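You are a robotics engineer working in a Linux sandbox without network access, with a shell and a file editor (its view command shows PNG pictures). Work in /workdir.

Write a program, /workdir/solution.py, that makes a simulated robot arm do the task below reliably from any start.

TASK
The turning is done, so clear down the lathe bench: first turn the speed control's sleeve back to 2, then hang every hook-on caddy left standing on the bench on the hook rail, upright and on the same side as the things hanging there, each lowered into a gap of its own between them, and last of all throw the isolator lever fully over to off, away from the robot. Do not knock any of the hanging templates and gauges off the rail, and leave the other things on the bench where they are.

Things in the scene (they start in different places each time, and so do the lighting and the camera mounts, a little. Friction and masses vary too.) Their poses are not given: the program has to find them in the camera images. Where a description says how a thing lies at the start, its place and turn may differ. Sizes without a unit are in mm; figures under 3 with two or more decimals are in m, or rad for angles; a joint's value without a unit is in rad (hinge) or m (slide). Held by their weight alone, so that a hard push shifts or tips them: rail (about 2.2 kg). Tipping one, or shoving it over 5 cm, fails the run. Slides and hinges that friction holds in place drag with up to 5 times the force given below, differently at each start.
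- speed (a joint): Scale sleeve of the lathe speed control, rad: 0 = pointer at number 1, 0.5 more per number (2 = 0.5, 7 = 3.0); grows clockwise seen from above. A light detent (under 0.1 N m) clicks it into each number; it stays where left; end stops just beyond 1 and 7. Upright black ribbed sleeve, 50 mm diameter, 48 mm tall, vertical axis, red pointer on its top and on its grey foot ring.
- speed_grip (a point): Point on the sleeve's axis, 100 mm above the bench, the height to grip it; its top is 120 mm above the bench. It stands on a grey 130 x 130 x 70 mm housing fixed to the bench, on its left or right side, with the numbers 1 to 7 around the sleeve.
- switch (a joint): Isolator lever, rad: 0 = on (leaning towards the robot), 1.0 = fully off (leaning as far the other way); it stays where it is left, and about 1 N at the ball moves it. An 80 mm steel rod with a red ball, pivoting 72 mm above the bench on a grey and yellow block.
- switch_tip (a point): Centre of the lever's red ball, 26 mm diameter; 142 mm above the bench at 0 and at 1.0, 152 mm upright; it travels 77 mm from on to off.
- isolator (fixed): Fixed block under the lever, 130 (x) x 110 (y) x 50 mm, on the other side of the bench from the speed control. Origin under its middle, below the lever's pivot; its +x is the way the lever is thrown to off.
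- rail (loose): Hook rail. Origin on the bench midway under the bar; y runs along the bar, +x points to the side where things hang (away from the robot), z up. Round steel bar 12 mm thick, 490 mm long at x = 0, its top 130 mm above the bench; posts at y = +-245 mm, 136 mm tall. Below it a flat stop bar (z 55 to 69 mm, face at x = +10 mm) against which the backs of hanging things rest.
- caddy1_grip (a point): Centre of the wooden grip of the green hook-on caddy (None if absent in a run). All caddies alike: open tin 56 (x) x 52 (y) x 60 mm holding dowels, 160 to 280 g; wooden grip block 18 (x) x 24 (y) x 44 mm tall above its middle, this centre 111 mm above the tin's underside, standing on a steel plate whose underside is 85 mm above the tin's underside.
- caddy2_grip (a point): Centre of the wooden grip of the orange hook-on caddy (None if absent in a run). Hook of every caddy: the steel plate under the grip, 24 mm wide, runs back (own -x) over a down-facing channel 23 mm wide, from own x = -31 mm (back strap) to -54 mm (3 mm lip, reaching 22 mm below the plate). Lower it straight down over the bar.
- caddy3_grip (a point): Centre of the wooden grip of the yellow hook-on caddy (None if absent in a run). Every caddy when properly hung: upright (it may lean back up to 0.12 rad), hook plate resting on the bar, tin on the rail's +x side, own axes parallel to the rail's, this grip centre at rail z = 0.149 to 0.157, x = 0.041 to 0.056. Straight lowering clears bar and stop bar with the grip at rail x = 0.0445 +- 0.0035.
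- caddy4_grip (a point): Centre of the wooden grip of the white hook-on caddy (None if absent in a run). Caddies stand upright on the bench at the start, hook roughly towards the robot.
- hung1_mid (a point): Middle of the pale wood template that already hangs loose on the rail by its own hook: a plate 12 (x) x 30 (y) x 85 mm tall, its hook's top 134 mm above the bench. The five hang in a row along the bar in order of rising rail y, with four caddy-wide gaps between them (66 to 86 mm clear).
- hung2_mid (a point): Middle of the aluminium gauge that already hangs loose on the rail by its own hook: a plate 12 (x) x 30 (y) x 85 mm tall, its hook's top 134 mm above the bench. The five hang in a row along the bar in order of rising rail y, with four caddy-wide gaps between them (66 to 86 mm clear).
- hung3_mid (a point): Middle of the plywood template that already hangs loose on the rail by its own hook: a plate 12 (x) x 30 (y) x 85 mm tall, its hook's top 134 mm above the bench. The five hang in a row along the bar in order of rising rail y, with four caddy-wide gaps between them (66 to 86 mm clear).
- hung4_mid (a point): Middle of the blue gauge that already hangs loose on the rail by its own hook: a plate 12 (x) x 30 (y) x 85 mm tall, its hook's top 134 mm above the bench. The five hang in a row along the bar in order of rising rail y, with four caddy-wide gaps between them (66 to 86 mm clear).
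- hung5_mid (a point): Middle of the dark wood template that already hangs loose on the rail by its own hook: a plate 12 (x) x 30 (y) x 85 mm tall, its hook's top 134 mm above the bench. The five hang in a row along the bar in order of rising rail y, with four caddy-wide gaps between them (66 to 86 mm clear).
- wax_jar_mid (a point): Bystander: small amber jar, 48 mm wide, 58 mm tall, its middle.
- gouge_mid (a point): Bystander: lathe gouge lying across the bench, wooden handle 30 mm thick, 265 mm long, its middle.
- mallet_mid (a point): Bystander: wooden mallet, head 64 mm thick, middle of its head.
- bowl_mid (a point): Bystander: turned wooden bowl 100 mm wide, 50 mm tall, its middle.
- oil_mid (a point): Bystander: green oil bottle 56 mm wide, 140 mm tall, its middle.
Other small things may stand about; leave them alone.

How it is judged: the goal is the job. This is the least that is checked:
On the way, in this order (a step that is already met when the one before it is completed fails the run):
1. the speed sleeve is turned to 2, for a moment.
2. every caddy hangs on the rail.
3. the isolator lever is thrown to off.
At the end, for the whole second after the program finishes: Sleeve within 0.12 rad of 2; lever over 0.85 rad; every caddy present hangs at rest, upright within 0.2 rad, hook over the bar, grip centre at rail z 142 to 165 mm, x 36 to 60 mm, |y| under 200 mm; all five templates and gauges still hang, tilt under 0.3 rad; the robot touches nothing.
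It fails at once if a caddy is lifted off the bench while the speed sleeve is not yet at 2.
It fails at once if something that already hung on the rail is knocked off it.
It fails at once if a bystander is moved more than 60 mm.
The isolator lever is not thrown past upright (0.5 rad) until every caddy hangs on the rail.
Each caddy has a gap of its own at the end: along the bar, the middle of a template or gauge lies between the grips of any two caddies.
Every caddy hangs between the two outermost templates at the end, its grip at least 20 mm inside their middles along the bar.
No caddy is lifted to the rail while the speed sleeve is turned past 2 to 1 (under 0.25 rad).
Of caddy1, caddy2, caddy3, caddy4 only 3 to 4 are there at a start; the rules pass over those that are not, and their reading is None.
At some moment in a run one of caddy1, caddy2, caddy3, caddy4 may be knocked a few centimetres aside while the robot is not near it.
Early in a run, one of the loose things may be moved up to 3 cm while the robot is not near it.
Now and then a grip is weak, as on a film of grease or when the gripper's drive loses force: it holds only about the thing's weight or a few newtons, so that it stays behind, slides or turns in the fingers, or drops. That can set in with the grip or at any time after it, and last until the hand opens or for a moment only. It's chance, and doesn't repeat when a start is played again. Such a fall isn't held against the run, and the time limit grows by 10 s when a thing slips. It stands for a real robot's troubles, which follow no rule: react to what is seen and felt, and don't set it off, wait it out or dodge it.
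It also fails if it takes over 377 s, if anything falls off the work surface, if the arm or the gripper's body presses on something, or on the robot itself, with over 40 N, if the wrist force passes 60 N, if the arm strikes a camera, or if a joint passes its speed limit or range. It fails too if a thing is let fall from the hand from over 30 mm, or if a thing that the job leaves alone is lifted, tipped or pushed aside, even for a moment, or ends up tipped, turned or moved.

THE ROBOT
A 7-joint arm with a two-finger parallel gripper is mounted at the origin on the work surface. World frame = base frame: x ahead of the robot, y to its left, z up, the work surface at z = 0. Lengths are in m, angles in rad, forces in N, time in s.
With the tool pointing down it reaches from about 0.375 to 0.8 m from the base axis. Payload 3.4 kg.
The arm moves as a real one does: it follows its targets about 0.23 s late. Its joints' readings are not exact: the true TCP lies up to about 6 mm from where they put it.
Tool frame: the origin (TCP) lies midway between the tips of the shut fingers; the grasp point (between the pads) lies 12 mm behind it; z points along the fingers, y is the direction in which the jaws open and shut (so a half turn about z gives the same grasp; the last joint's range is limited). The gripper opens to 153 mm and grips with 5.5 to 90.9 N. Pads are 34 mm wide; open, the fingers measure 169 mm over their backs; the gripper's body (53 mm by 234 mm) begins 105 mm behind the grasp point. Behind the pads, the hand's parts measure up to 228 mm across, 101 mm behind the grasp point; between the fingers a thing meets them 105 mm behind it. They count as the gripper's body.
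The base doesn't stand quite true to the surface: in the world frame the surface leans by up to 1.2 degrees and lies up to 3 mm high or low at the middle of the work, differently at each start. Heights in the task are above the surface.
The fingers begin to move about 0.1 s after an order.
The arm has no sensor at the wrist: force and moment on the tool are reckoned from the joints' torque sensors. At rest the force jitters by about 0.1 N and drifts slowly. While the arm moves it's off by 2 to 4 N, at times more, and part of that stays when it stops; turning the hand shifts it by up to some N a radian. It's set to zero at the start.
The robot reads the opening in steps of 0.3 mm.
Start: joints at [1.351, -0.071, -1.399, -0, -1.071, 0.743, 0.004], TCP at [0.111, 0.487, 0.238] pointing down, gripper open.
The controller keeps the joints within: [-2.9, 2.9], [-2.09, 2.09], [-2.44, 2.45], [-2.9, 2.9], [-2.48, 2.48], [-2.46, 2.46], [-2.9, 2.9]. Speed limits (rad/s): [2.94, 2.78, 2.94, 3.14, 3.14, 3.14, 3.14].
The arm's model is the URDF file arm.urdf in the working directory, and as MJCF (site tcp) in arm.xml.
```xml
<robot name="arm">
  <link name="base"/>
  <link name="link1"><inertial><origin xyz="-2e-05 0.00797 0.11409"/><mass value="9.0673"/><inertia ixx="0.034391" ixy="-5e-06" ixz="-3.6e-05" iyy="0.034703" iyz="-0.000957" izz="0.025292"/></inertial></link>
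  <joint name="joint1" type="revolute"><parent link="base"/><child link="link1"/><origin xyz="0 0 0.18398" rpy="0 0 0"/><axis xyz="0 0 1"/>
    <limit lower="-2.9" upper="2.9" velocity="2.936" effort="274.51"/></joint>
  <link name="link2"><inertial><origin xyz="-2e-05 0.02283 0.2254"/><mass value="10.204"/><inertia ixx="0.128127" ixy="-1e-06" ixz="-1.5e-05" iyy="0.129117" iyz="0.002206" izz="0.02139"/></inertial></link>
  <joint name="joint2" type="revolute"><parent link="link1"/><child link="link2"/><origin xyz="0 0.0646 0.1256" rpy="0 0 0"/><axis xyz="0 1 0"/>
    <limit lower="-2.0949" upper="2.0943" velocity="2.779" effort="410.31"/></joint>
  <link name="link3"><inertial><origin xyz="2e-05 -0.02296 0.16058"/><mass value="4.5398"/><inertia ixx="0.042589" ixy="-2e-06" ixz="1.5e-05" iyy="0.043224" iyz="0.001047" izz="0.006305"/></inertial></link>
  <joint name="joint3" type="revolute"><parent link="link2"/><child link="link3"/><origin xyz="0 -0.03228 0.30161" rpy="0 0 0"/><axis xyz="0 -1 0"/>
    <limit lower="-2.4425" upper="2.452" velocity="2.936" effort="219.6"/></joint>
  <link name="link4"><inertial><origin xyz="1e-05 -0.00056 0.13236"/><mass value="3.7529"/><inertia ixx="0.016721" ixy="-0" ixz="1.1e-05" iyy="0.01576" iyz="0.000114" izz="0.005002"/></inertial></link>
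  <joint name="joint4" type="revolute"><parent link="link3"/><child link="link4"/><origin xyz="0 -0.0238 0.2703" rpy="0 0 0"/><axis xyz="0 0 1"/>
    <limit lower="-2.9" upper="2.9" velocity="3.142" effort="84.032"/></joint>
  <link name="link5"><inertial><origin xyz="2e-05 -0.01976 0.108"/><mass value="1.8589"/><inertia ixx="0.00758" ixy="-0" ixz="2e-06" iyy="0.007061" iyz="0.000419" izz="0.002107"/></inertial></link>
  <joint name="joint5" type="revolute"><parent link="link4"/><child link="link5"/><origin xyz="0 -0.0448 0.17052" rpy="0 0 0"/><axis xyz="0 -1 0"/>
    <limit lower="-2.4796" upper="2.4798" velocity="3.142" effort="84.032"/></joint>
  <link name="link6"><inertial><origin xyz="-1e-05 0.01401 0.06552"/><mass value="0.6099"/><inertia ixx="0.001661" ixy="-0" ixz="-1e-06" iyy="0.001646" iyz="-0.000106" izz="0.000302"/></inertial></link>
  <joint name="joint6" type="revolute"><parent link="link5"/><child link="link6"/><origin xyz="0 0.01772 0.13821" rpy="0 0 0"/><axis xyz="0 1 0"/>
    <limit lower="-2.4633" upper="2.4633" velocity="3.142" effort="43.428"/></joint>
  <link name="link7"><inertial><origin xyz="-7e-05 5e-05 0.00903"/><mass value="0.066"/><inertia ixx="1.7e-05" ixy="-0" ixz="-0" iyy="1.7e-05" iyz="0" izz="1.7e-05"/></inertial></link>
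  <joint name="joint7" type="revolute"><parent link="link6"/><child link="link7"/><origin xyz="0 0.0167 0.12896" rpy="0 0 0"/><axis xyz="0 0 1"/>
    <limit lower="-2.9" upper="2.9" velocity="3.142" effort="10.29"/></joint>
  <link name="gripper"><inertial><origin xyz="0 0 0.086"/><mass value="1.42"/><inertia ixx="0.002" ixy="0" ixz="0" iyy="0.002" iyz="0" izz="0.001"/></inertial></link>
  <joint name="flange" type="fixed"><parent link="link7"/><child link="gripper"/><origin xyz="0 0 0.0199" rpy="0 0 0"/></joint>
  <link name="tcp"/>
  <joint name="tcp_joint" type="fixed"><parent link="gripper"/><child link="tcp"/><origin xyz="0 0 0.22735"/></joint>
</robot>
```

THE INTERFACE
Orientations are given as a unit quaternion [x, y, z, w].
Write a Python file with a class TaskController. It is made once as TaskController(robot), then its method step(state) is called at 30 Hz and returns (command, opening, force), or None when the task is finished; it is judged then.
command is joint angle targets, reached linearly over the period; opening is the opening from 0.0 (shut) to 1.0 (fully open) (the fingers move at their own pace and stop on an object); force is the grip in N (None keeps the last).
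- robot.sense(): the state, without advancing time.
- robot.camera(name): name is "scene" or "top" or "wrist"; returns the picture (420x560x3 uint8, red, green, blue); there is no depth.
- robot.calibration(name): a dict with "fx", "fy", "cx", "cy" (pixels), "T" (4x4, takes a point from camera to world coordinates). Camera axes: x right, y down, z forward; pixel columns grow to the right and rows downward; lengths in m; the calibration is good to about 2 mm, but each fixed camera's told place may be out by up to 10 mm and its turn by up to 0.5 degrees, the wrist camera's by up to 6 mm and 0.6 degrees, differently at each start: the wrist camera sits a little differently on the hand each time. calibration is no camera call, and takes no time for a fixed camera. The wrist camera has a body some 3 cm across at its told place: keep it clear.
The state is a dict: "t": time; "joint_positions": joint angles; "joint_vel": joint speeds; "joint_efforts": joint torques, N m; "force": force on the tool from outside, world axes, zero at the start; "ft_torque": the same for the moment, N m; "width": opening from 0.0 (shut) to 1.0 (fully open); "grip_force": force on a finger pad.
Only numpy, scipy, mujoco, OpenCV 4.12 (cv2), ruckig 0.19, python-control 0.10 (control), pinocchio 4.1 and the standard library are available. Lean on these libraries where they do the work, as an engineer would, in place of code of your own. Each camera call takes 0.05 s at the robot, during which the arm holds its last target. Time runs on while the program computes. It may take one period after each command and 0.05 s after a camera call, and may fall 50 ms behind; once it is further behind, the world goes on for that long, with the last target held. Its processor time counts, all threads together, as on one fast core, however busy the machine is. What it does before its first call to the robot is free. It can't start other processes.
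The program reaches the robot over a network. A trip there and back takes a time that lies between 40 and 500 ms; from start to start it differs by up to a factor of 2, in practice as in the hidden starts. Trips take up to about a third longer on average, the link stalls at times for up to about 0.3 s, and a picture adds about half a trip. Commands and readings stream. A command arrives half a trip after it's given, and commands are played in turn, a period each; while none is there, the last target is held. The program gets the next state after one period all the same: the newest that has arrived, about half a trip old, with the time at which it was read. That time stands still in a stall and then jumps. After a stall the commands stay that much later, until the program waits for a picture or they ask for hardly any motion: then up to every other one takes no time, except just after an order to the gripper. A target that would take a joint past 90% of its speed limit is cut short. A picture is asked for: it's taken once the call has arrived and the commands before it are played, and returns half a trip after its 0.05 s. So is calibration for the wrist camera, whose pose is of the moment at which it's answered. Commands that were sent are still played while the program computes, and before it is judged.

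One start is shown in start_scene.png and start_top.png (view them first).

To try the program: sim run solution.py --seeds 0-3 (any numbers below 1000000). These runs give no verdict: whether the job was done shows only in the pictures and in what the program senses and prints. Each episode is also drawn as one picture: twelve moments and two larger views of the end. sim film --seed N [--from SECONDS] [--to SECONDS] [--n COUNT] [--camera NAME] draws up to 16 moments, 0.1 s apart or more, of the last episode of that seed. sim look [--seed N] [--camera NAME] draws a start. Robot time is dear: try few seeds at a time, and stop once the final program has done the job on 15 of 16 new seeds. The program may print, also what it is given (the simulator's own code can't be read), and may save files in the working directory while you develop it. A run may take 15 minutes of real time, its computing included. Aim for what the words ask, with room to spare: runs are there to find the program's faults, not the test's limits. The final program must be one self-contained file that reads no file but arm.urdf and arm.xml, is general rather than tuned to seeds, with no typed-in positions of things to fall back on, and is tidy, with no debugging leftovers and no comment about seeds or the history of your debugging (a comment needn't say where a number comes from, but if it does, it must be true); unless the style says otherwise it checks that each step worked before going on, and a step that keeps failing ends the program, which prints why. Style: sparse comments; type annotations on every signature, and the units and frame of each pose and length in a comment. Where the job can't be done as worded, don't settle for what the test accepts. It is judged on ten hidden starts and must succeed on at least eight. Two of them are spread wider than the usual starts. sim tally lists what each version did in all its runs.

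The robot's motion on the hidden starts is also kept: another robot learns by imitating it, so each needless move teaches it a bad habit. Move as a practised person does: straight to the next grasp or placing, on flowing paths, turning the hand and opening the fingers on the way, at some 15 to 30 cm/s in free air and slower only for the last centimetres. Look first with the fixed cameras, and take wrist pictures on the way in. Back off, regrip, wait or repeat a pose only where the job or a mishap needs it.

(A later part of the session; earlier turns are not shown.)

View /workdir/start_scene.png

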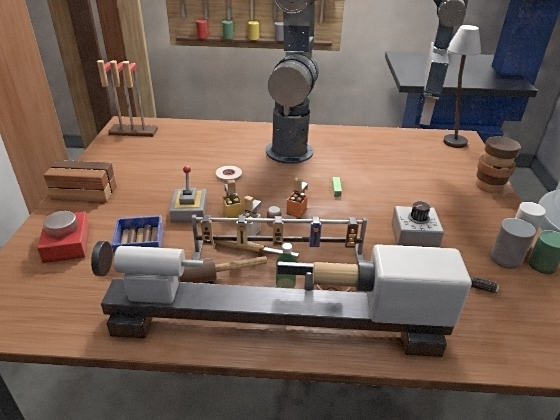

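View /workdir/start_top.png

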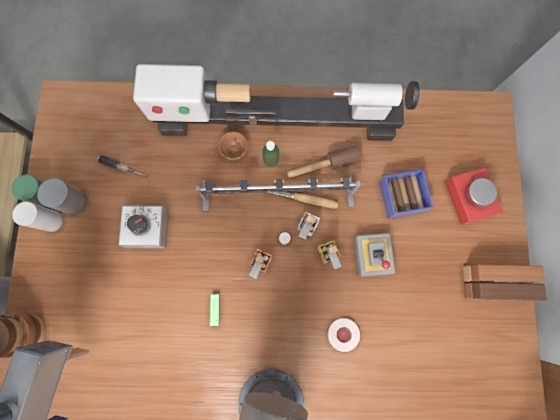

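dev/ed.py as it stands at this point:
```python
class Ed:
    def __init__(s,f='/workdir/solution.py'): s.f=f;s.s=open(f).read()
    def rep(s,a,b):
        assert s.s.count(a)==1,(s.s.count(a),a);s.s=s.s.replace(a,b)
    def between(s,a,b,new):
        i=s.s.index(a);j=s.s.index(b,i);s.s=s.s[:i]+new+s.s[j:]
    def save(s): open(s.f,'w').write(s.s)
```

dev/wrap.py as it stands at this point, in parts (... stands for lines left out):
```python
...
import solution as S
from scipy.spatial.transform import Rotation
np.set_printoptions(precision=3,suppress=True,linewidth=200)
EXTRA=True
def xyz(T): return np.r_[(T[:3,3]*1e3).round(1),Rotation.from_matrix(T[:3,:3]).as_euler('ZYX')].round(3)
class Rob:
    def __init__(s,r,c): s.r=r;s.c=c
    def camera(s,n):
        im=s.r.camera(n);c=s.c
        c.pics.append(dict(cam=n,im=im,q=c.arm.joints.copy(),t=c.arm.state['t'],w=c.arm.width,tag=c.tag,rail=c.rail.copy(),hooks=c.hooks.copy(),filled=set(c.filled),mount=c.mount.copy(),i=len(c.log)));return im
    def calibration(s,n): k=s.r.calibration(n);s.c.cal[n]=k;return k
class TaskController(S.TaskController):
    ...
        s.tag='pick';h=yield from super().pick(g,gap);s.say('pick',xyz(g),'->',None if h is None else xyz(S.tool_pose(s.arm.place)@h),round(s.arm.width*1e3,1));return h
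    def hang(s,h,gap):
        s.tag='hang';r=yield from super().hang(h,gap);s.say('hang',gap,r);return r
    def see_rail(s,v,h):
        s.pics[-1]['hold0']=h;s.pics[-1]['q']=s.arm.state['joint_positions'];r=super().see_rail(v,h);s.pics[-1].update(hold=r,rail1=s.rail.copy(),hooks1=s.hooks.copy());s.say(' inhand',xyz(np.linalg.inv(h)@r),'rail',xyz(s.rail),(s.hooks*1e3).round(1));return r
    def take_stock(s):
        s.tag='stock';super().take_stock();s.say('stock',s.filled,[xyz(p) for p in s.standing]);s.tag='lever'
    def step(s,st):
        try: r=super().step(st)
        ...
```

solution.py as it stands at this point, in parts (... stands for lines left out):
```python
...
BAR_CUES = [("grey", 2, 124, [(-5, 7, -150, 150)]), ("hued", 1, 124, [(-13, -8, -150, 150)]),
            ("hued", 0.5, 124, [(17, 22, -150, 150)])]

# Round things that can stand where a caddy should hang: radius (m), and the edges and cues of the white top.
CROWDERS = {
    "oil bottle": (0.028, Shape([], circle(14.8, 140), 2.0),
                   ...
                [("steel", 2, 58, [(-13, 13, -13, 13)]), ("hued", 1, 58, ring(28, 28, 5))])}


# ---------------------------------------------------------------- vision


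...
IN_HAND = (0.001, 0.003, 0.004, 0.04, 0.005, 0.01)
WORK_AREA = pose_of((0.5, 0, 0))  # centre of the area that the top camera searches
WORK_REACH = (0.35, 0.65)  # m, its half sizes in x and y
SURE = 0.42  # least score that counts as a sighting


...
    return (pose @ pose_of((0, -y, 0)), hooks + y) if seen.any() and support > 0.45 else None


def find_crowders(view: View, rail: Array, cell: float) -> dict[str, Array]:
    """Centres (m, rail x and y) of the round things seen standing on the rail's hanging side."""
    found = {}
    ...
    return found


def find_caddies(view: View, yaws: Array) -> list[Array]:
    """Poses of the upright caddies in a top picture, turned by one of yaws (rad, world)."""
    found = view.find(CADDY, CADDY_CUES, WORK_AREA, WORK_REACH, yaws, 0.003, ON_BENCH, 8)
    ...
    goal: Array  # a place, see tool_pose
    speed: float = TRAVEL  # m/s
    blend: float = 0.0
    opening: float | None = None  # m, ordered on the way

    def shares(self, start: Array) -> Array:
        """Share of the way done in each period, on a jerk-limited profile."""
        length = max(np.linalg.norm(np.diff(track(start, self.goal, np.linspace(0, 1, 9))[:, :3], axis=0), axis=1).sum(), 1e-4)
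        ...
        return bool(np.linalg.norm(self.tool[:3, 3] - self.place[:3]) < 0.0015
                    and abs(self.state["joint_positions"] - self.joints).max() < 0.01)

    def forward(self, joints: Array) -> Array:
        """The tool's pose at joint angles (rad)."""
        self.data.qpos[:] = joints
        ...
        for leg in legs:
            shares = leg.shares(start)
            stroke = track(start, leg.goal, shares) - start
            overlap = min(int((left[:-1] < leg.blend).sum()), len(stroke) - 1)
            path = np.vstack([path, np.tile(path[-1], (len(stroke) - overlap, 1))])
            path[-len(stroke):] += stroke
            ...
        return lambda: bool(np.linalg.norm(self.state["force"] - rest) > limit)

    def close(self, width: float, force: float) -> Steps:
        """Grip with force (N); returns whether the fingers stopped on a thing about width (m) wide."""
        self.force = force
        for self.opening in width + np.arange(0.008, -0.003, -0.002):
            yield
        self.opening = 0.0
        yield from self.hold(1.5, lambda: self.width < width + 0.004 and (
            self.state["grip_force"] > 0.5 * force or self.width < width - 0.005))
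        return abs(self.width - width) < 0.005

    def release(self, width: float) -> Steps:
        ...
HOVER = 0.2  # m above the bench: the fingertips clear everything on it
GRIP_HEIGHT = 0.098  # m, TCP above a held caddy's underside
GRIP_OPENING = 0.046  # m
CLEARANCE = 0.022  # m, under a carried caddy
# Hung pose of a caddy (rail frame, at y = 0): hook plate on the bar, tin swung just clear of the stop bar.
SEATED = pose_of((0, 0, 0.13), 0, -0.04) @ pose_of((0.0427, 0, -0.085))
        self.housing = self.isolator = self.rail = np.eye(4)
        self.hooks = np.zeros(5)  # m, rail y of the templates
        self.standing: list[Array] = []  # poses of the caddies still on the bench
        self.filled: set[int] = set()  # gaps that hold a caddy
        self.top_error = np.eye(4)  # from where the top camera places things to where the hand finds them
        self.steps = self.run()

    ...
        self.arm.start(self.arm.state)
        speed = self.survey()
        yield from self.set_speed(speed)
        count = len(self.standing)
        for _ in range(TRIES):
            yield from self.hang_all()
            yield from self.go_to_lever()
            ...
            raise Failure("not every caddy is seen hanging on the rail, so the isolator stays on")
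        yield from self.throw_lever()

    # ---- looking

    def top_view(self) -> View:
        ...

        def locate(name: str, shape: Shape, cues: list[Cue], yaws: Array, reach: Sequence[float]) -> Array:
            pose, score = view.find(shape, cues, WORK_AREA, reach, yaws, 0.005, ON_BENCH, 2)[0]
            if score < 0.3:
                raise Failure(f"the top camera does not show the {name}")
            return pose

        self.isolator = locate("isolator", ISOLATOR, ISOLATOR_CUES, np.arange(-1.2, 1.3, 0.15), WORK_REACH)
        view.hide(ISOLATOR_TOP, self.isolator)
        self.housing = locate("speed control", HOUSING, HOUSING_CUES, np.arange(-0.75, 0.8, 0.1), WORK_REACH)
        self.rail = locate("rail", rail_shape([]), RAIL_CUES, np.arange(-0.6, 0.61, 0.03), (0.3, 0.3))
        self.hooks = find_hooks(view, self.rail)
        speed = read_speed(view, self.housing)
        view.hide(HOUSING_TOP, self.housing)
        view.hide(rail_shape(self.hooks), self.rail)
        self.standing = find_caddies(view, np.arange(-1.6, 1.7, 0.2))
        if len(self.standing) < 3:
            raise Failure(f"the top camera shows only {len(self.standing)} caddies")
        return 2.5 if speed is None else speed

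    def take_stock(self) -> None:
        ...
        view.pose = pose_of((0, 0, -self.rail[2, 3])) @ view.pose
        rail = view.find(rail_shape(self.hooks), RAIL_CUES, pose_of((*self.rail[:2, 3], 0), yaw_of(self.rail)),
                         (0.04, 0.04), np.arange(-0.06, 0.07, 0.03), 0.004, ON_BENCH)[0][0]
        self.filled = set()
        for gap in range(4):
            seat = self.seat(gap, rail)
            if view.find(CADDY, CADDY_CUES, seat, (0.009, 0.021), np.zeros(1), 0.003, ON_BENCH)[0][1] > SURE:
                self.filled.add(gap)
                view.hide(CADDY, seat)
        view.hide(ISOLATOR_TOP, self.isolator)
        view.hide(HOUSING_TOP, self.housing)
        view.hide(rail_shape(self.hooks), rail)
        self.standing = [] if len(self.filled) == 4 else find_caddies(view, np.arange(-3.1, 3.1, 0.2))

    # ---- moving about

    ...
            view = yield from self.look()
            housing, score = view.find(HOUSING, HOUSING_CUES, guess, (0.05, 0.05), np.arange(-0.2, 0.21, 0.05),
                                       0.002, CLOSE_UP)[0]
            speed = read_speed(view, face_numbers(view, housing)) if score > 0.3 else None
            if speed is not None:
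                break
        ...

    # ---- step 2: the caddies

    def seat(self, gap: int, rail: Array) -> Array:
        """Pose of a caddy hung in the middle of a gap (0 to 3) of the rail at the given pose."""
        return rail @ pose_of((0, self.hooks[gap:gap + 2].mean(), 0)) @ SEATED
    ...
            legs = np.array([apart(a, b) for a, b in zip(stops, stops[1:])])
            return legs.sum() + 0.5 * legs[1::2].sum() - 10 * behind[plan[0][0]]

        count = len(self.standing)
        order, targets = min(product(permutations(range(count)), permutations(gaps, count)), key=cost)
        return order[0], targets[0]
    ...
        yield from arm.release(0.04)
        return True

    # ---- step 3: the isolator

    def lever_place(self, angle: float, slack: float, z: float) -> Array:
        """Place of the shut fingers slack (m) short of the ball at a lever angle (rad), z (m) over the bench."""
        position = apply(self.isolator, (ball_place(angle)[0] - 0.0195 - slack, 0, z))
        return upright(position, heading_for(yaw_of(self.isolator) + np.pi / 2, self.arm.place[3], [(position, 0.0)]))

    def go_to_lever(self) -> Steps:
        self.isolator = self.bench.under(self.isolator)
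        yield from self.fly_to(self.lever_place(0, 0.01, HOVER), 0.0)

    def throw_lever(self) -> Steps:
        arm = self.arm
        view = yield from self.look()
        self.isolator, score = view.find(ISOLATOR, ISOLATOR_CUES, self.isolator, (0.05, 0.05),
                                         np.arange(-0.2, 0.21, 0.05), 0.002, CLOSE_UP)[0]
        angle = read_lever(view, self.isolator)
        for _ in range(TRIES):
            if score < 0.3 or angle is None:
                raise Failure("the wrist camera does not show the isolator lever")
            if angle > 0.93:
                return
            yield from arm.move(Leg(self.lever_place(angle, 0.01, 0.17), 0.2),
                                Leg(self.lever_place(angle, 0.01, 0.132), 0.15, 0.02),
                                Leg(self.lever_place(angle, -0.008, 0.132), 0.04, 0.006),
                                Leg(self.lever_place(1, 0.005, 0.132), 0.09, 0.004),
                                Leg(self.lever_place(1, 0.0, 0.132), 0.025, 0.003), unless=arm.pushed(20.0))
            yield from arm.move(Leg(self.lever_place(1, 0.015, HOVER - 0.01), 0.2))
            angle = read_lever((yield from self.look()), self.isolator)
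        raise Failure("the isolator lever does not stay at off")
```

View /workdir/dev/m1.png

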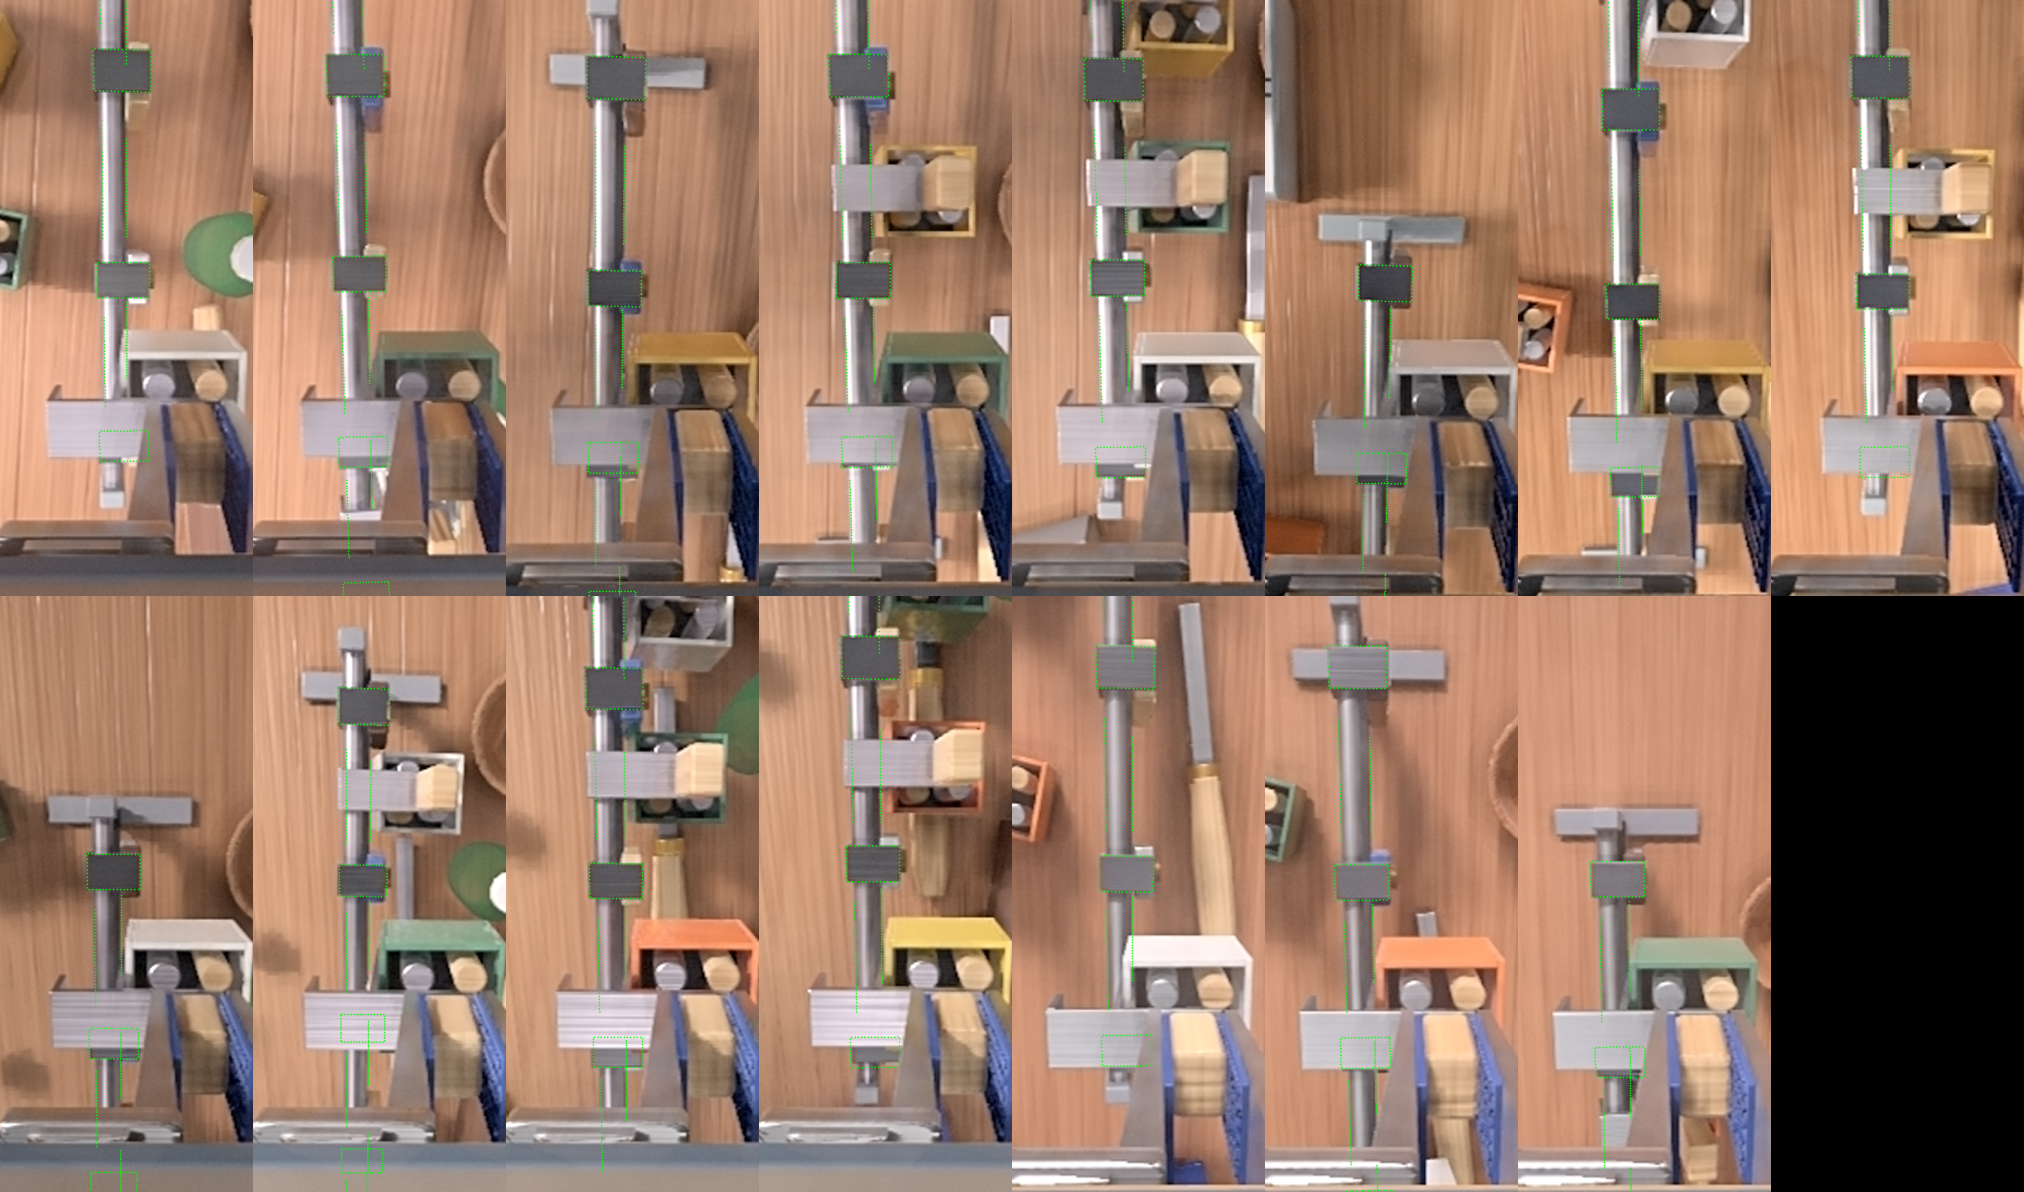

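```bash
cd /workdir/dev; python - <<'E'
from ed import *
e=Ed()
e.between("# Round things","# ---------------------------------------------------------------- vision",'''# Round things that can stand where a caddy should hang: radius (m), least score, edges and cues of the top.
CROWDERS = {
    "oil bottle": (0.028, 0.5, Shape([], circle(14.8, 140), 2.0),
                   [("steel", 1, 140, [(-9, 9, -9, 9)]), ("green", 1, 60, ring(22, 22, 10))]),
    "wax jar": (0.024, 0.8, Shape([], circle(20, 58), 2.0),
                [("steel", 2, 58, [(-13, 13, -13, 13)]), ("hued", 1, 58, ring(28, 28, 5))])}


''')
e.between("def find_crowders","def find_caddies",'''def find_crowders(view: View, rail: Array) -> dict[str, Array]:
    """Centres (m, rail x and y) of the round things seen standing on the rail's hanging side."""
    found = {}
    for name, (_, least, shape, cues) in CROWDERS.items():
        pose, score = view.find(shape, cues, rail @ pose_of((0.08, 0, 0)), (0.08, 0.24), np.zeros(1), 0.002,
                                (0.005, 0.005, 0, 0, 0, 0), 2)[0]
        if score > least:
            found[name] = (np.linalg.inv(rail) @ pose)[:2, 3]
    return found


''')
# motion: arch
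e.rep('''    opening: float | None = None  # m, ordered on the way
''','''    opening: float | None = None  # m, ordered on the way
    arch: float = 0.0  # m, rise above the straight line at half way
''')
e.rep('''            overlap = min(''','''            stroke[:, 2] += 4 * shares * (1 - shares) * leg.arch
            overlap = min(''')
e.rep('''    def forward(self''','''    @property
    def firm(self) -> bool:
        """Whether the pads are felt to press with the force ordered."""
        return self.state["grip_force"] > 0.6 * self.force

    def forward(self''')
e.rep('''lambda: self.width < width + 0.004 and (
            self.state["grip_force"] > 0.5 * force or self.width < width - 0.005))
        return abs(self.width - width) < 0.005''','''lambda: self.width < width + 0.004 and (self.firm or self.width < width - 0.005))
        return self.firm and abs(self.width - width) < 0.005''')
e.rep('''"""Grip with force (N); returns whether the fingers stopped on a thing about width (m) wide."""''','''"""Grip with force (N); returns whether the fingers press on a thing about width (m) wide."""''')
e.between("CLEARANCE = ","class TaskController",'''CLEARANCE = 0.026  # m, under a carried caddy
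NO_ROOM = -0.002  # m, an overlap with a bystander beyond what the cameras can be out by


def hung_pose(y: float, lean: float) -> Array:
    """A caddy's pose (rail frame) with its hook over the bar at y (m), its tin swung out by lean (rad)."""
    return pose_of((0, y, 0.131), 0, -lean) @ pose_of((0.0427, 0, -0.085))


''')
e.rep('''        self.filled: set[int] = set()  # gaps that hold a caddy
''','''        self.filled: dict[int, Array] = {}  # gap: pose (rail frame) of the caddy that hangs in it
        self.snags = [0] * 4  # how often a caddy has caught in each gap
        self.crowders: dict[str, Array] = {}  # centres (m, rail x and y) of bystanders near the gaps
        self.count = 0  # caddies in the scene
''')
e.between("        count = len(self.standing)\n        for _","    # ---- looking",'''        for _ in range(2 * TRIES):
            yield from self.hang_all()
            yield from self.fly_to(self.lever_place(0, 0.01, HOVER), 0.0)
            self.take_stock()
            if not self.standing or not self.open_gaps():
                break
        if self.standing and not self.open_gaps():
            near = " or the ".join(self.crowders) or "clutter by the rail"
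            raise Failure(f"no free gap is left that takes a caddy without pushing the {near}; the isolator stays on")
        if self.standing or len(self.filled) < self.count:
            raise Failure("not every caddy could be hung, so the isolator stays on")
        yield from self.throw_lever()

''')
e.rep('''        speed = read_speed(view, self.housing)
        view.hide(HOUSING_TOP''','''        self.crowders = find_crowders(view, self.rail)
        speed = read_speed(view, self.housing)
        view.hide(HOUSING_TOP''')
e.rep('''        if len(self.standing) < 3:
            raise Failure(f"the top camera shows only {len(self.standing)} caddies")
''','''        self.count = max(len(self.standing), 3)
''')
e.between("        self.filled = set()\n","        view.hide(ISOLATOR_TOP, self.isolator)\n        view.hide(HOUSING_TOP",'''        self.filled = {}
        for gap in range(4):
            seat = rail @ hung_pose(self.hooks[gap:gap + 2].mean(), 0)
            caddy, score = view.find(CADDY, CADDY_CUES, seat, (0.009, 0.021), np.zeros(1), 0.003, ON_BENCH)[0]
            caddy_on_rail = np.linalg.inv(rail) @ caddy
            if score > SURE and abs(caddy_on_rail[0, 3] - 0.045) < 0.009:
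                self.filled[gap] = caddy_on_rail
                view.hide(CADDY, caddy)
''')
e.rep('''        self.standing = [] if len(self.filled) == 4 else find_caddies(view, np.arange(-3.1, 3.1, 0.2))
''','''        self.standing = find_caddies(view, np.arange(-3.1, 3.1, 0.2))[:4 - len(self.filled)]
''')
e.between("    def seat(self","    # ---- step 3",'''    def seat(self, gap: int) -> tuple[Array, float]:
        """Where a caddy should hang in a gap (0 to 3; pose in the rail frame), and its room (m) to bystanders."""
        low, high = self.hooks[gap:gap + 2]
        play = max((high - low) / 2 - 0.0445, 0)  # m either way, with 3.5 mm left to a template
        best = (np.inf, 0.0, 0.0, 0.0)
        for lean, shift in product((0.04, 0.015), np.linspace(-play, play, 11)):
            y, front = (low + high) / 2 + shift, 0.0707 + 0.085 * lean
            room = min((np.linalg.norm(centre - np.clip(centre, (0.012, y - 0.026), (front, y + 0.026))) - CROWDERS[name][0]
                        for name, centre in self.crowders.items()), default=1.0)
            best = min(best, (0.1 * abs(shift) - 0.03 * lean - min(room, 0.008), y, lean, room))
        return hung_pose(best[1], best[2]), best[3]

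    def open_gaps(self) -> list[int]:
        return [gap for gap in range(4) if gap not in self.filled and self.snags[gap] < 3 and self.seat(gap)[1] > NO_ROOM]

    def next_job(self) -> tuple[int, int]:
        """The caddy and gap that begin the shortest round; caddies on the hanging side go first."""
        seats = {gap: self.seat(gap) for gap in self.open_gaps()}
        on_rail = [(np.linalg.inv(self.rail) @ caddy)[:2, 3] for caddy in self.standing]
        in_the_way = [x > 0 and abs(y) < 0.28 for x, y in on_rail]
        hand, count = tool_pose(self.arm.place), min(len(self.standing), len(seats))

        def cost(plan: tuple) -> float:
            stops = [hand] + [pose for i, gap in zip(*plan) for pose in (self.standing[i], self.rail @ seats[gap][0])]
            legs = np.array([apart(a, b) for a, b in zip(stops, stops[1:] + [self.isolator])])
            awkward = sum(self.snags[gap] + 100 * max(0.015 - seats[gap][1], 0) for gap in plan[1])
            return legs.sum() + 0.5 * legs[1::2].sum() + awkward - 10 * in_the_way[plan[0][0]]

        order, gaps = min(product(permutations(range(len(self.standing)), count), permutations(seats, count)), key=cost)
        return order[0], gaps[0]

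    def hang_all(self) -> Steps:
        """Hang the standing caddies; ends early when track of one is lost."""
        while self.standing and self.open_gaps():
            index, gap = self.next_job()
            caddy = self.standing.pop(index)
            for _ in range(TRIES):
                caddy = yield from self.find_caddy(caddy, gap)
                if caddy is None:
                    print("A caddy is not where it was expected.")
                    return
                hold = yield from self.pick(caddy, gap)
                if hold is not None:
                    break
                print("The grip on a caddy did not hold.")
            else:
                raise Failure("a caddy cannot be gripped")
            if not (yield from self.hang(hold, gap, caddy)):
                return

    def grip_place(self, caddy: Array, gap: int, height: float) -> Array:
        """The hand's place at height (m) over a caddy's underside, with the jaws along the caddy's x."""
        stops = [(caddy[:3, 3], 0.0), ((self.rail @ self.seat(gap)[0])[:3, 3], wrap(yaw_of(self.rail) - yaw_of(caddy)))]
        return upright(apply(caddy, (0, 0, height)), heading_for(yaw_of(caddy) + np.pi / 2, self.arm.place[3], stops))

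    def find_caddy(self, guess: Array, gap: int) -> Steps:
        """Hover over the caddy expected at guess; returns its pose, or None."""
        for _ in range(3):
            guess = self.bench.under(guess)
            yield from self.fly_to(self.grip_place(guess, gap, HOVER), GRIP_OPENING)
            view = yield from self.look()
            for other in [self.bench.under(pose) for pose in self.standing] + [self.rail @ pose for pose in self.filled.values()]:
                view.hide(CADDY, other)
            for reach, yaws in ((0.05, np.arange(-0.5, 0.51, 0.1)), (0.12, np.arange(-3.1, 3.1, 0.15))):
                caddy, score = view.find(CADDY, CADDY_CUES, guess, (reach, reach), yaws, 0.002, CLOSE_UP, 2, 0.1)[0]
                if score > GLIMPSE:
                    break
            else:
                return None
            if apart(caddy, guess) < 0.045 and abs(wrap(yaw_of(caddy) - yaw_of(guess))) < 0.7:
                self.bench.note(caddy, 0.002)
                return caddy
            guess = caddy
        return None

    def pick(self, caddy: Array, gap: int) -> Steps:
        """Grip the caddy at the given pose; returns its pose in the tool frame, or None."""
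        arm = self.arm
        if (yield from self.reach_down(self.grip_place(caddy, gap, GRIP_HEIGHT), 0.055)):
            if (yield from arm.close(0.018, 20.0)):
                return np.linalg.inv(tool_pose(arm.place)) @ pose_of(arm.place[:3] - (0, 0, GRIP_HEIGHT), yaw_of(caddy))
        yield from arm.release(GRIP_OPENING)
        return None

    def carry_height(self, goal: Array) -> float:
        """Height (m, world) of the TCP for carrying a caddy to goal (a place)."""
        route = track(self.arm.place, goal, np.linspace(0, 1, 30))[:, :2]
        tops = [apply(self.rail @ pose, (0, 0, 0.13)) for pose in self.filled.values()]
        tops.append(apply(self.bench.under(self.isolator), ball_place(0) + (0, 0, 0.013)))
        heights = [top[2] for top in tops if np.linalg.norm(route - top[:2], axis=1).min() < 0.07]
        heights += [self.bench.under(tool_pose(place))[2, 3] + 0.138 for place in (self.arm.place, goal)]
        return max(heights) + CLEARANCE + GRIP_HEIGHT

    def see_rail(self, view: View, hold: Array) -> Array | None:
        """Update the rail from a wrist picture; returns the held caddy's pose in the tool frame."""
        tool = self.arm.tool
        caddy, support = view.fit(CADDY, tool @ hold, IN_HAND, (5, 3, 2, 2))
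        if support < 0.55:
            slips = product(np.arange(0, -0.04, -0.008), (0, -0.006, 0.006), (0, -0.1, 0.1))
            caddy, support = max((view.fit(CADDY, tool @ hold @ nudge(np.array([0, y, z, roll, 0, 0])), IN_HAND)
                                  for z, y, roll in slips), key=lambda item: item[1])
        view.hide(CADDY, caddy)
        for pose in self.filled.values():
            view.hide(CADDY, self.rail @ pose)
        found = refit_rail(view, self.rail, self.hooks, self.bench)
        if found is None or support < 0.4:
            return None
        self.rail, self.hooks = found
        self.bench.note(self.rail, 0.003)
        self.crowders.update(find_crowders(view, self.rail))
        return np.linalg.inv(tool) @ caddy

    def set_down(self, place: Array) -> Steps:
        """Put the held caddy back at the place where it was gripped, holding it lightly enough to slide."""
        arm = self.arm
        level = [Leg(raised(place, arm.place[2]))] if np.linalg.norm(arm.place[:2] - place[:2]) > 0.001 else []
        arm.force = 7.0
        yield from arm.move(*level, Leg(raised(place, place[2] + 0.002), 0.12, 0.003))
        yield from arm.hold(0.3)
        yield from arm.release(GRIP_OPENING)

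    def hang(self, hold: Array, gap: int, origin: Array) -> Steps:
        """Carry the caddy, held at hold (tool frame) and lifted from origin, to a gap and lower it in.

        Returns False if it was dropped on the way, so that its whereabouts are unknown.
        """
        arm, start = self.arm, self.arm.place
        heading = start[3] + wrap(yaw_of(self.rail) - yaw_of(origin))

        def seated() -> Array:
            return place_of(self.rail @ self.seat(gap)[0] @ np.linalg.inv(hold), heading)

        def lost() -> bool:
            return arm.width < 0.012

        def at_start() -> bool:
            return bool(np.linalg.norm(arm.place[:2] - start[:2]) < 0.02)

        z = self.carry_height(seated())
        carried = yield from arm.move(Leg(raised(start, z)), Leg(raised(seated(), z), blend=0.045),
                                      unless=lambda: lost() or (at_start() and not arm.firm))
        if not carried and apart(arm.tool, origin) < 0.03:
            print("A caddy slipped as it was lifted.")
            if not lost():
                yield from self.set_down(start)
            self.standing.append(origin)
            return self.forgive()
        while not lost() and gap in self.open_gaps():
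            view = yield from self.look()
            seen = None if lost() else self.see_rail(view, hold)
            if seen is None:
                self.snags[gap] += not lost()
                continue
            hold = seen
            if gap in self.open_gaps() and (yield from self.lower(seated(), z)):
                self.filled[gap] = self.seat(gap)[0]
                return True
        if lost():
            print("A caddy fell out of the fingers.")
            return False
        print("A gap has no room for the caddy.")
        yield from self.set_down(start)
        self.standing.append(origin)
        return self.forgive()

    def forgive(self) -> bool:
        """Count a caddy that had to be left on the bench for another try."""
        self.mishaps += 1
        if self.mishaps > 2 * TRIES:
            raise Failure("the caddies keep slipping or catching")
        return True

    def lower(self, gap: int, goal: Array) -> Steps:
        """Lower the held caddy into a gap until the hand is at goal (a place) and let go; False if it catches."""
        arm, top, pushed = self.arm, raised(goal, self.arm.place[2]), self.arm.pushed(9.0)

        def caught() -> bool:
            return pushed() and arm.tool[2, 3] > goal[2] + 0.008

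        if (yield from arm.move(Leg(top, 0.15), Leg(raised(goal, goal[2] + 0.026), 0.15, 0.005), Leg(goal, 0.05, 0.008),
                                unless=caught)):
            yield from arm.hold(1.0, lambda: caught() or arm.tool[2, 3] < goal[2] + 0.005)
            if not caught():
                held = arm.width > 0.012
                yield from arm.release(0.04) if held else ()
                return held
        print("A caddy caught on the way down.")
        self.snags[gap] += 1
        yield from arm.move(Leg(top, 0.15))
        return False

''')
e.rep("self.lower(seated(), z)","self.lower(gap, seated())")
e.rep('''                held = arm.width > 0.012
                yield from arm.release(0.04) if held else ()
                return held
''','''                if arm.width < 0.012:
                    return False
                yield from arm.release(0.04)
                return True
''')
e.rep("        self.count = 0  # caddies in the scene\n","        self.count = 0  # caddies in the scene\n        self.mishaps = 0\n")
e.rep("SURE = 0.42  # least score that counts as a sighting","SURE = 0.42  # least score that counts as a caddy in the top picture\nGLIMPSE = 0.3  # least score that counts as a sighting of a thing known to be there")
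e.s=e.s.replace("score < 0.3","score < GLIMPSE").replace("score > 0.3 ","score > GLIMPSE ")
e.s=e.s[:e.s.index("    # ---- step 3")]+'''    # ---- step 3: the isolator

    def lever_place(self, angle: float, slack: float, z: float) -> Array:
        """Place of the shut fingers slack (m) short of the ball at a lever angle (rad), z (m) over the bench."""
        position = apply(self.isolator, (ball_place(angle)[0] - 0.0195 - slack, 0, z))
        return upright(position, heading_for(yaw_of(self.isolator) + np.pi / 2, self.arm.place[3], [(position, 0.0)]))

    def throw_lever(self) -> Steps:
        arm = self.arm
        view = yield from self.look()
        self.isolator, score = view.find(ISOLATOR, ISOLATOR_CUES, self.bench.under(self.isolator), (0.05, 0.05),
                                         np.arange(-0.2, 0.21, 0.05), 0.002, CLOSE_UP)[0]
        if score < GLIMPSE:
            raise Failure("the wrist camera does not show the isolator")
        for attempt in range(TRIES):
            if attempt:
                yield from arm.move(Leg(self.lever_place(0, 0.01, HOVER)))
            # The fingers rise with the ball as it swings up and rolls on them; a level push would jam it.
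            yield from arm.move(Leg(self.lever_place(0, 0.009, 0.165), 0.2),
                                Leg(self.lever_place(0, 0.009, 0.121), 0.15, 0.025),
                                Leg(self.lever_place(0, 0.002, 0.121), 0.05, 0.006),
                                Leg(self.lever_place(1, -0.0005 - 0.002 * attempt, 0.134), 0.07, 0.003, arch=0.011),
                                unless=arm.pushed(25.0))
            yield from arm.hold(0.15)
            yield from arm.move(Leg(self.lever_place(1, 0.018, HOVER - 0.015), 0.2))
            angle = read_lever((yield from self.look()), self.isolator)
            if angle is not None and angle > 0.92:
                return
        raise Failure("the isolator lever does not stay at off")
'''
e.save()
e=Ed('wrap.py')
e.between("    def pick(","    def see_rail",'''    def find_caddy(s,g,gap):
        s.tag='pick';h=yield from super().find_caddy(g,gap);s.say('found',xyz(g)[[0,1,3]],'->',None if h is None else xyz(h));return h
    def hang(s,h,gap,o):
        s.tag='hang';r=yield from super().hang(h,gap,o);s.say('hang',gap,r,'room',round(s.seat(gap)[1]*1e3,1));return r
''')
e.rep("r=super().see_rail(v,h);","r=super().see_rail(v,h)\n        if r is None: s.say('see_rail failed');return r\n        ")
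e.rep("s.say('stock',s.filled,","s.say('stock',{k:xyz(v)[[0,1,3]] for k,v in s.filled.items()},")
e.rep("filled=set(c.filled)","filled=dict(c.filled)").__class__
e.rep("(s.hooks*1e3).round(1))","(s.hooks*1e3).round(1),s.crowders)")
e.rep("EXTRA=True","EXTRA=False\n_rl=S.read_lever;_rs=S.read_speed\ndef rl(*a): r=_rl(*a);print('lever',r);return r\ndef rs(*a): r=_rs(*a);print('dial',r and round(r,3));return r\nS.read_lever=rl;S.read_speed=rs")
e.save()
E
cd ..; sim run dev/wrap.py --seeds 4-7
```

```text
seed 4: ran (61.18 s, 1.49 s of it while the program computed)
  peaks (forces smoothed over 0.04 s; joint_speed as a share of its limit): {'wrist_N': 19.2, 'joint_speed': 0.48}
  printed:
    dial 2.126
    dial 2.003
    dial 0.494
    11.6 speed 2.13 [ 358.7   -416.7      1.       0.038    0.011    0.   ] [ 0.    -0.007]
    14.7 found [ 521.7  -230.7     0.23] -> [ 527.9   -231.4      2.       0.24    -0.008   -0.008]
    19.5  inhand [-0.8    1.     0.7   -0.004 -0.002 -0.004] rail [640.     92.3     1.5     0.076   0.017   0.   ] [-211.  -108.9    0.3  104.   212. ] {'oil bottle': array([ 0.081, -0.097])}
    22.3 hang 0 True room 9.7
    24.9 found [559.8   -22.1    -0.098] -> [557.3    -8.2     2.9    -0.114  -0.007  -0.01 ]
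    29.4  inhand [-0.4   -0.2   -1.2   -0.002 -0.001 -0.01 ] rail [638.9    92.1     2.7     0.076   0.021  -0.001] [-211.  -108.9    0.6  104.   212. ] {'oil bottle': array([ 0.081, -0.097])}
    31.9 hang 1 True room -0.1
    34.5 found [526.1   122.9    -0.386] -> [531.5   121.3     2.9    -0.412   0.002  -0.009]
    39.1  inhand [-0.6   -0.4   -1.5   -0.001 -0.001 -0.009] rail [639.2    93.1     2.6     0.077   0.018  -0.   ] [-211.  -108.9    0.6  103.8  213. ] {'oil bottle': array([ 0.081, -0.097])}
    41.6 hang 2 True room 95.3
    44.5 found [525.7   331.3    -0.584] -> [531.1   331.3     0.5    -0.609  -0.012  -0.009]
    49.1  inhand [-0.3   -0.9   -3.2   -0.002 -0.002 -0.012] rail [638.9    93.      3.1     0.074   0.009  -0.   ] [-211.  -108.9    0.6  103.8  213.4] {'oil bottle': array([ 0.081, -0.097])}
    51.6 hang 3 True room 201.6
    53.9 stock {0: array([  49.6  , -160.9  ,    0.014]), 1: array([ 49.9  , -44.6  ,   0.011]), 2: array([50.1  , 52.   ,  0.007]), 3: array([ 49.6  , 154.7  ,  -0.062])} []
    lever 1.0400000000000011
    Done: speed at 2, caddies hung, isolator off.
    /workdir/dev/data/run_1240275807.pkl
seed 5: ran (57.96 s, 1.52 s of it while the program computed)
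  peaks (forces smoothed over 0.04 s; joint_speed as a share of its limit): {'wrist_N': 20.74, 'joint_speed': 0.5}
  printed:
    dial 2.639
    dial 2.489
    dial 0.505
    9.0 speed 2.64 [392.2   333.     -1.2     0.184  -0.001   0.002] [ 0.    -0.005]
    11.6 found [405.    172.9    -0.203] -> [407.6   170.2     2.1    -0.227  -0.014   0.007]
    16.5  inhand [ 0.     1.5   -0.8   -0.002 -0.001  0.013] rail [665.7   -35.5     0.1    -0.043   0.011   0.   ] [-213.   -99.     4.   104.   208.5] {'oil bottle': array([0.102, 0.098])}
    18.9 hang 3 True room 14.3
    21.3 found [565.7   209.3     0.339] -> [567.3   208.      1.3     0.313  -0.012   0.004]
    26.2  inhand [-0.     1.4   -7.6   -0.003  0.     0.015] rail [663.7   -35.4     0.5    -0.055   0.014   0.   ] [-213.   -99.     4.   104.5  208.4] {'oil bottle': array([0.102, 0.098])}
    28.7 hang 2 True room 8.5
    31.4 found [449.7     7.3    -0.023] -> [451.1     5.7    -3.2    -0.039  -0.012   0.007]
    36.3  inhand [ 0.     2.4    0.2   -0.006 -0.001  0.019] rail [664.    -36.6     0.9    -0.065   0.009  -0.001] [-213.   -99.     4.6  105.8  208.4] {'oil bottle': array([0.103, 0.099])}
    38.9 hang 1 True room 95.3
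    41.5 found [ 521.    -235.4      0.368] -> [ 520.5   -238.9     -5.6      0.379   -0.008    0.006]
    46.0  inhand [-0.1    2.7   -0.1   -0.001 -0.     0.02 ] rail [665.5   -37.1     0.     -0.053   0.007   0.001] [-213.   -99.3    4.6  105.8  208.4] {'oil bottle': array([0.103, 0.099])}
    48.4 hang 0 True room 202.7
    50.9 stock {0: array([  48.   , -155.3  ,    0.039]), 1: array([ 48.3  , -47.4  ,   0.012]), 2: array([48.8  , 48.   ,  0.001]), 3: array([ 47.7  , 156.2  ,   0.003])} []
    lever 1.0400000000000011
    Done: speed at 2, caddies hung, isolator off.
    /workdir/dev/data/run_1234767881.pkl
seed 6: ran (67.58 s, 1.57 s of it while the program computed)
  peaks (forces smoothed over 0.04 s; joint_speed as a share of its limit): {'wrist_N': 15.96, 'joint_speed': 0.49}
  printed:
    dial 1.992
    dial 1.996
    dial 0.513
    10.9 speed 1.99 [ 422.6   -387.2     -2.2     -0.215    0.003    0.001] [-0.007  0.001]
    13.7 found [ 439.5   -213.      -0.438] -> [ 443.6   -215.1      0.2     -0.452    0.001   -0.003]
    18.5  inhand [-0.7    0.9    2.8    0.    -0.002 -0.004] rail [642.6    -6.6     0.3     0.022   0.02    0.   ] [-213.  -100.6    4.6  108.   216. ] {'oil bottle': array([ 0.165, -0.012])}
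    21.3 hang 0 True room 121.6
    24.2 found [ 424.2   -100.2      0.207] -> [ 431.2   -103.7      1.3      0.197    0.003   -0.001]
    28.9  inhand [-0.7    2.1    1.8   -0.002 -0.002  0.004] rail [641.6    -4.6     1.4     0.02    0.022   0.   ] [-213.  -100.6    2.7  108.9  216. ] {'oil bottle': array([ 0.165, -0.012])}
    31.3 hang 1 True room 63.8
    33.9 found [503.2    -1.3    -0.462] -> [509.3    -6.1     1.9    -0.496   0.003  -0.009]
    38.4  inhand [-0.6    0.2    0.8   -0.005 -0.002 -0.005] rail [641.4    -4.6     1.8     0.019   0.019   0.   ] [-213.  -100.6    2.7  109.   215.8] {'oil bottle': array([ 0.165, -0.012])}
    40.9 hang 2 True room 72.4
    46.0 found [327.    306.1     0.295] -> [355.4   362.      7.5     0.182   0.008  -0.004]
    A caddy slipped as it was lifted.
    48.8 hang 3 True room 146.3
    50.6 found [355.4   362.      0.182] -> [353.3   360.      5.8     0.194  -0.001  -0.005]
    55.9  inhand [-0.5   -0.1    0.5    0.004 -0.001 -0.007] rail [641.8    -4.6     1.9     0.015   0.008  -0.   ] [-213.  -100.6    2.7  109.   215.3] {'oil bottle': array([ 0.165, -0.012])}
    58.4 hang 3 True room 146.1
    60.6 stock {0: array([  48.9  , -157.7  ,   -0.009]), 1: array([ 49.4  , -48.9  ,  -0.013]), 2: array([48.9  , 55.1  , -0.029]), 3: array([ 49.9  , 162.   ,  -0.011])} []
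    lever 1.0400000000000011
    Done: speed at 2, caddies hung, isolator off.
    /workdir/dev/data/run_1256804360.pkl
seed 7: ran (53.28 s, 1.38 s of it while the program computed)
  peaks (forces smoothed over 0.04 s; joint_speed as a share of its limit): {'wrist_N': 13.84, 'joint_speed': 0.49}
  printed:
    dial 1.981
    dial 1.996
    dial 0.51
    8.8 speed 1.98 [522.2   350.6    -1.2    -0.152  -0.      0.002] [ 0.003 -0.006]
    11.9 found [500.1   105.7     0.217] -> [502.7   106.4     3.      0.173  -0.015  -0.   ]
    16.5  inhand [-0.3    2.     0.    -0.002 -0.001  0.005] rail [651.5    -8.8     1.8    -0.106   0.001   0.   ] [-210. -109.    0.  111.  214.] {'oil bottle': array([0.104, 0.075])}
    18.9 hang 3 True room 40.0
    21.4 found [585.3    25.9     0.774] -> [585.2    27.4     0.5     0.768  -0.018  -0.003]
    25.9  inhand [-0.1    1.5    0.7   -0.004 -0.002 -0.001] rail [652.3   -10.7     0.9    -0.106   0.005   0.001] [-210.  -109.     1.   108.4  214. ] {'oil bottle': array([0.102, 0.075])}
    28.3 hang 1 True room 79.0
    31.6 found [ 482.3   -161.5      0.873] -> [ 477.5   -156.4     -1.9      0.887   -0.007    0.007]
    A caddy slipped as it was lifted.
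    34.7 hang 0 True room 182.7
    36.6 found [ 477.5   -156.4      0.887] -> [ 476.6   -157.8     -1.9      0.889   -0.007    0.01 ]
    41.2  inhand [ 0.4    1.    -0.5    0.009 -0.001  0.006] rail [651.1    -7.5     0.1    -0.093   0.004   0.   ] [-209.8 -109.     1.   108.4  214. ] {'oil bottle': array([0.102, 0.075])}
    43.6 hang 0 True room 182.6
    46.0 stock {0: array([  48.3  , -159.2  ,   -0.007]), 1: array([ 48.2  , -57.2  ,  -0.007]), 3: array([ 48.   , 162.9  ,   0.033])} []
    lever 1.0200000000000011
    Done: speed at 2, caddies hung, isolator off.
    /workdir/dev/data/run_1226477889.pkl
seed 4 drawn, picture: /workdir/pics/film_12_4.png
seed 5 drawn, picture: /workdir/pics/film_12_5.png
seed 6 drawn, picture: /workdir/pics/film_12_6.png
seed 7 drawn, picture: /workdir/pics/film_12_7.png
4 run
```

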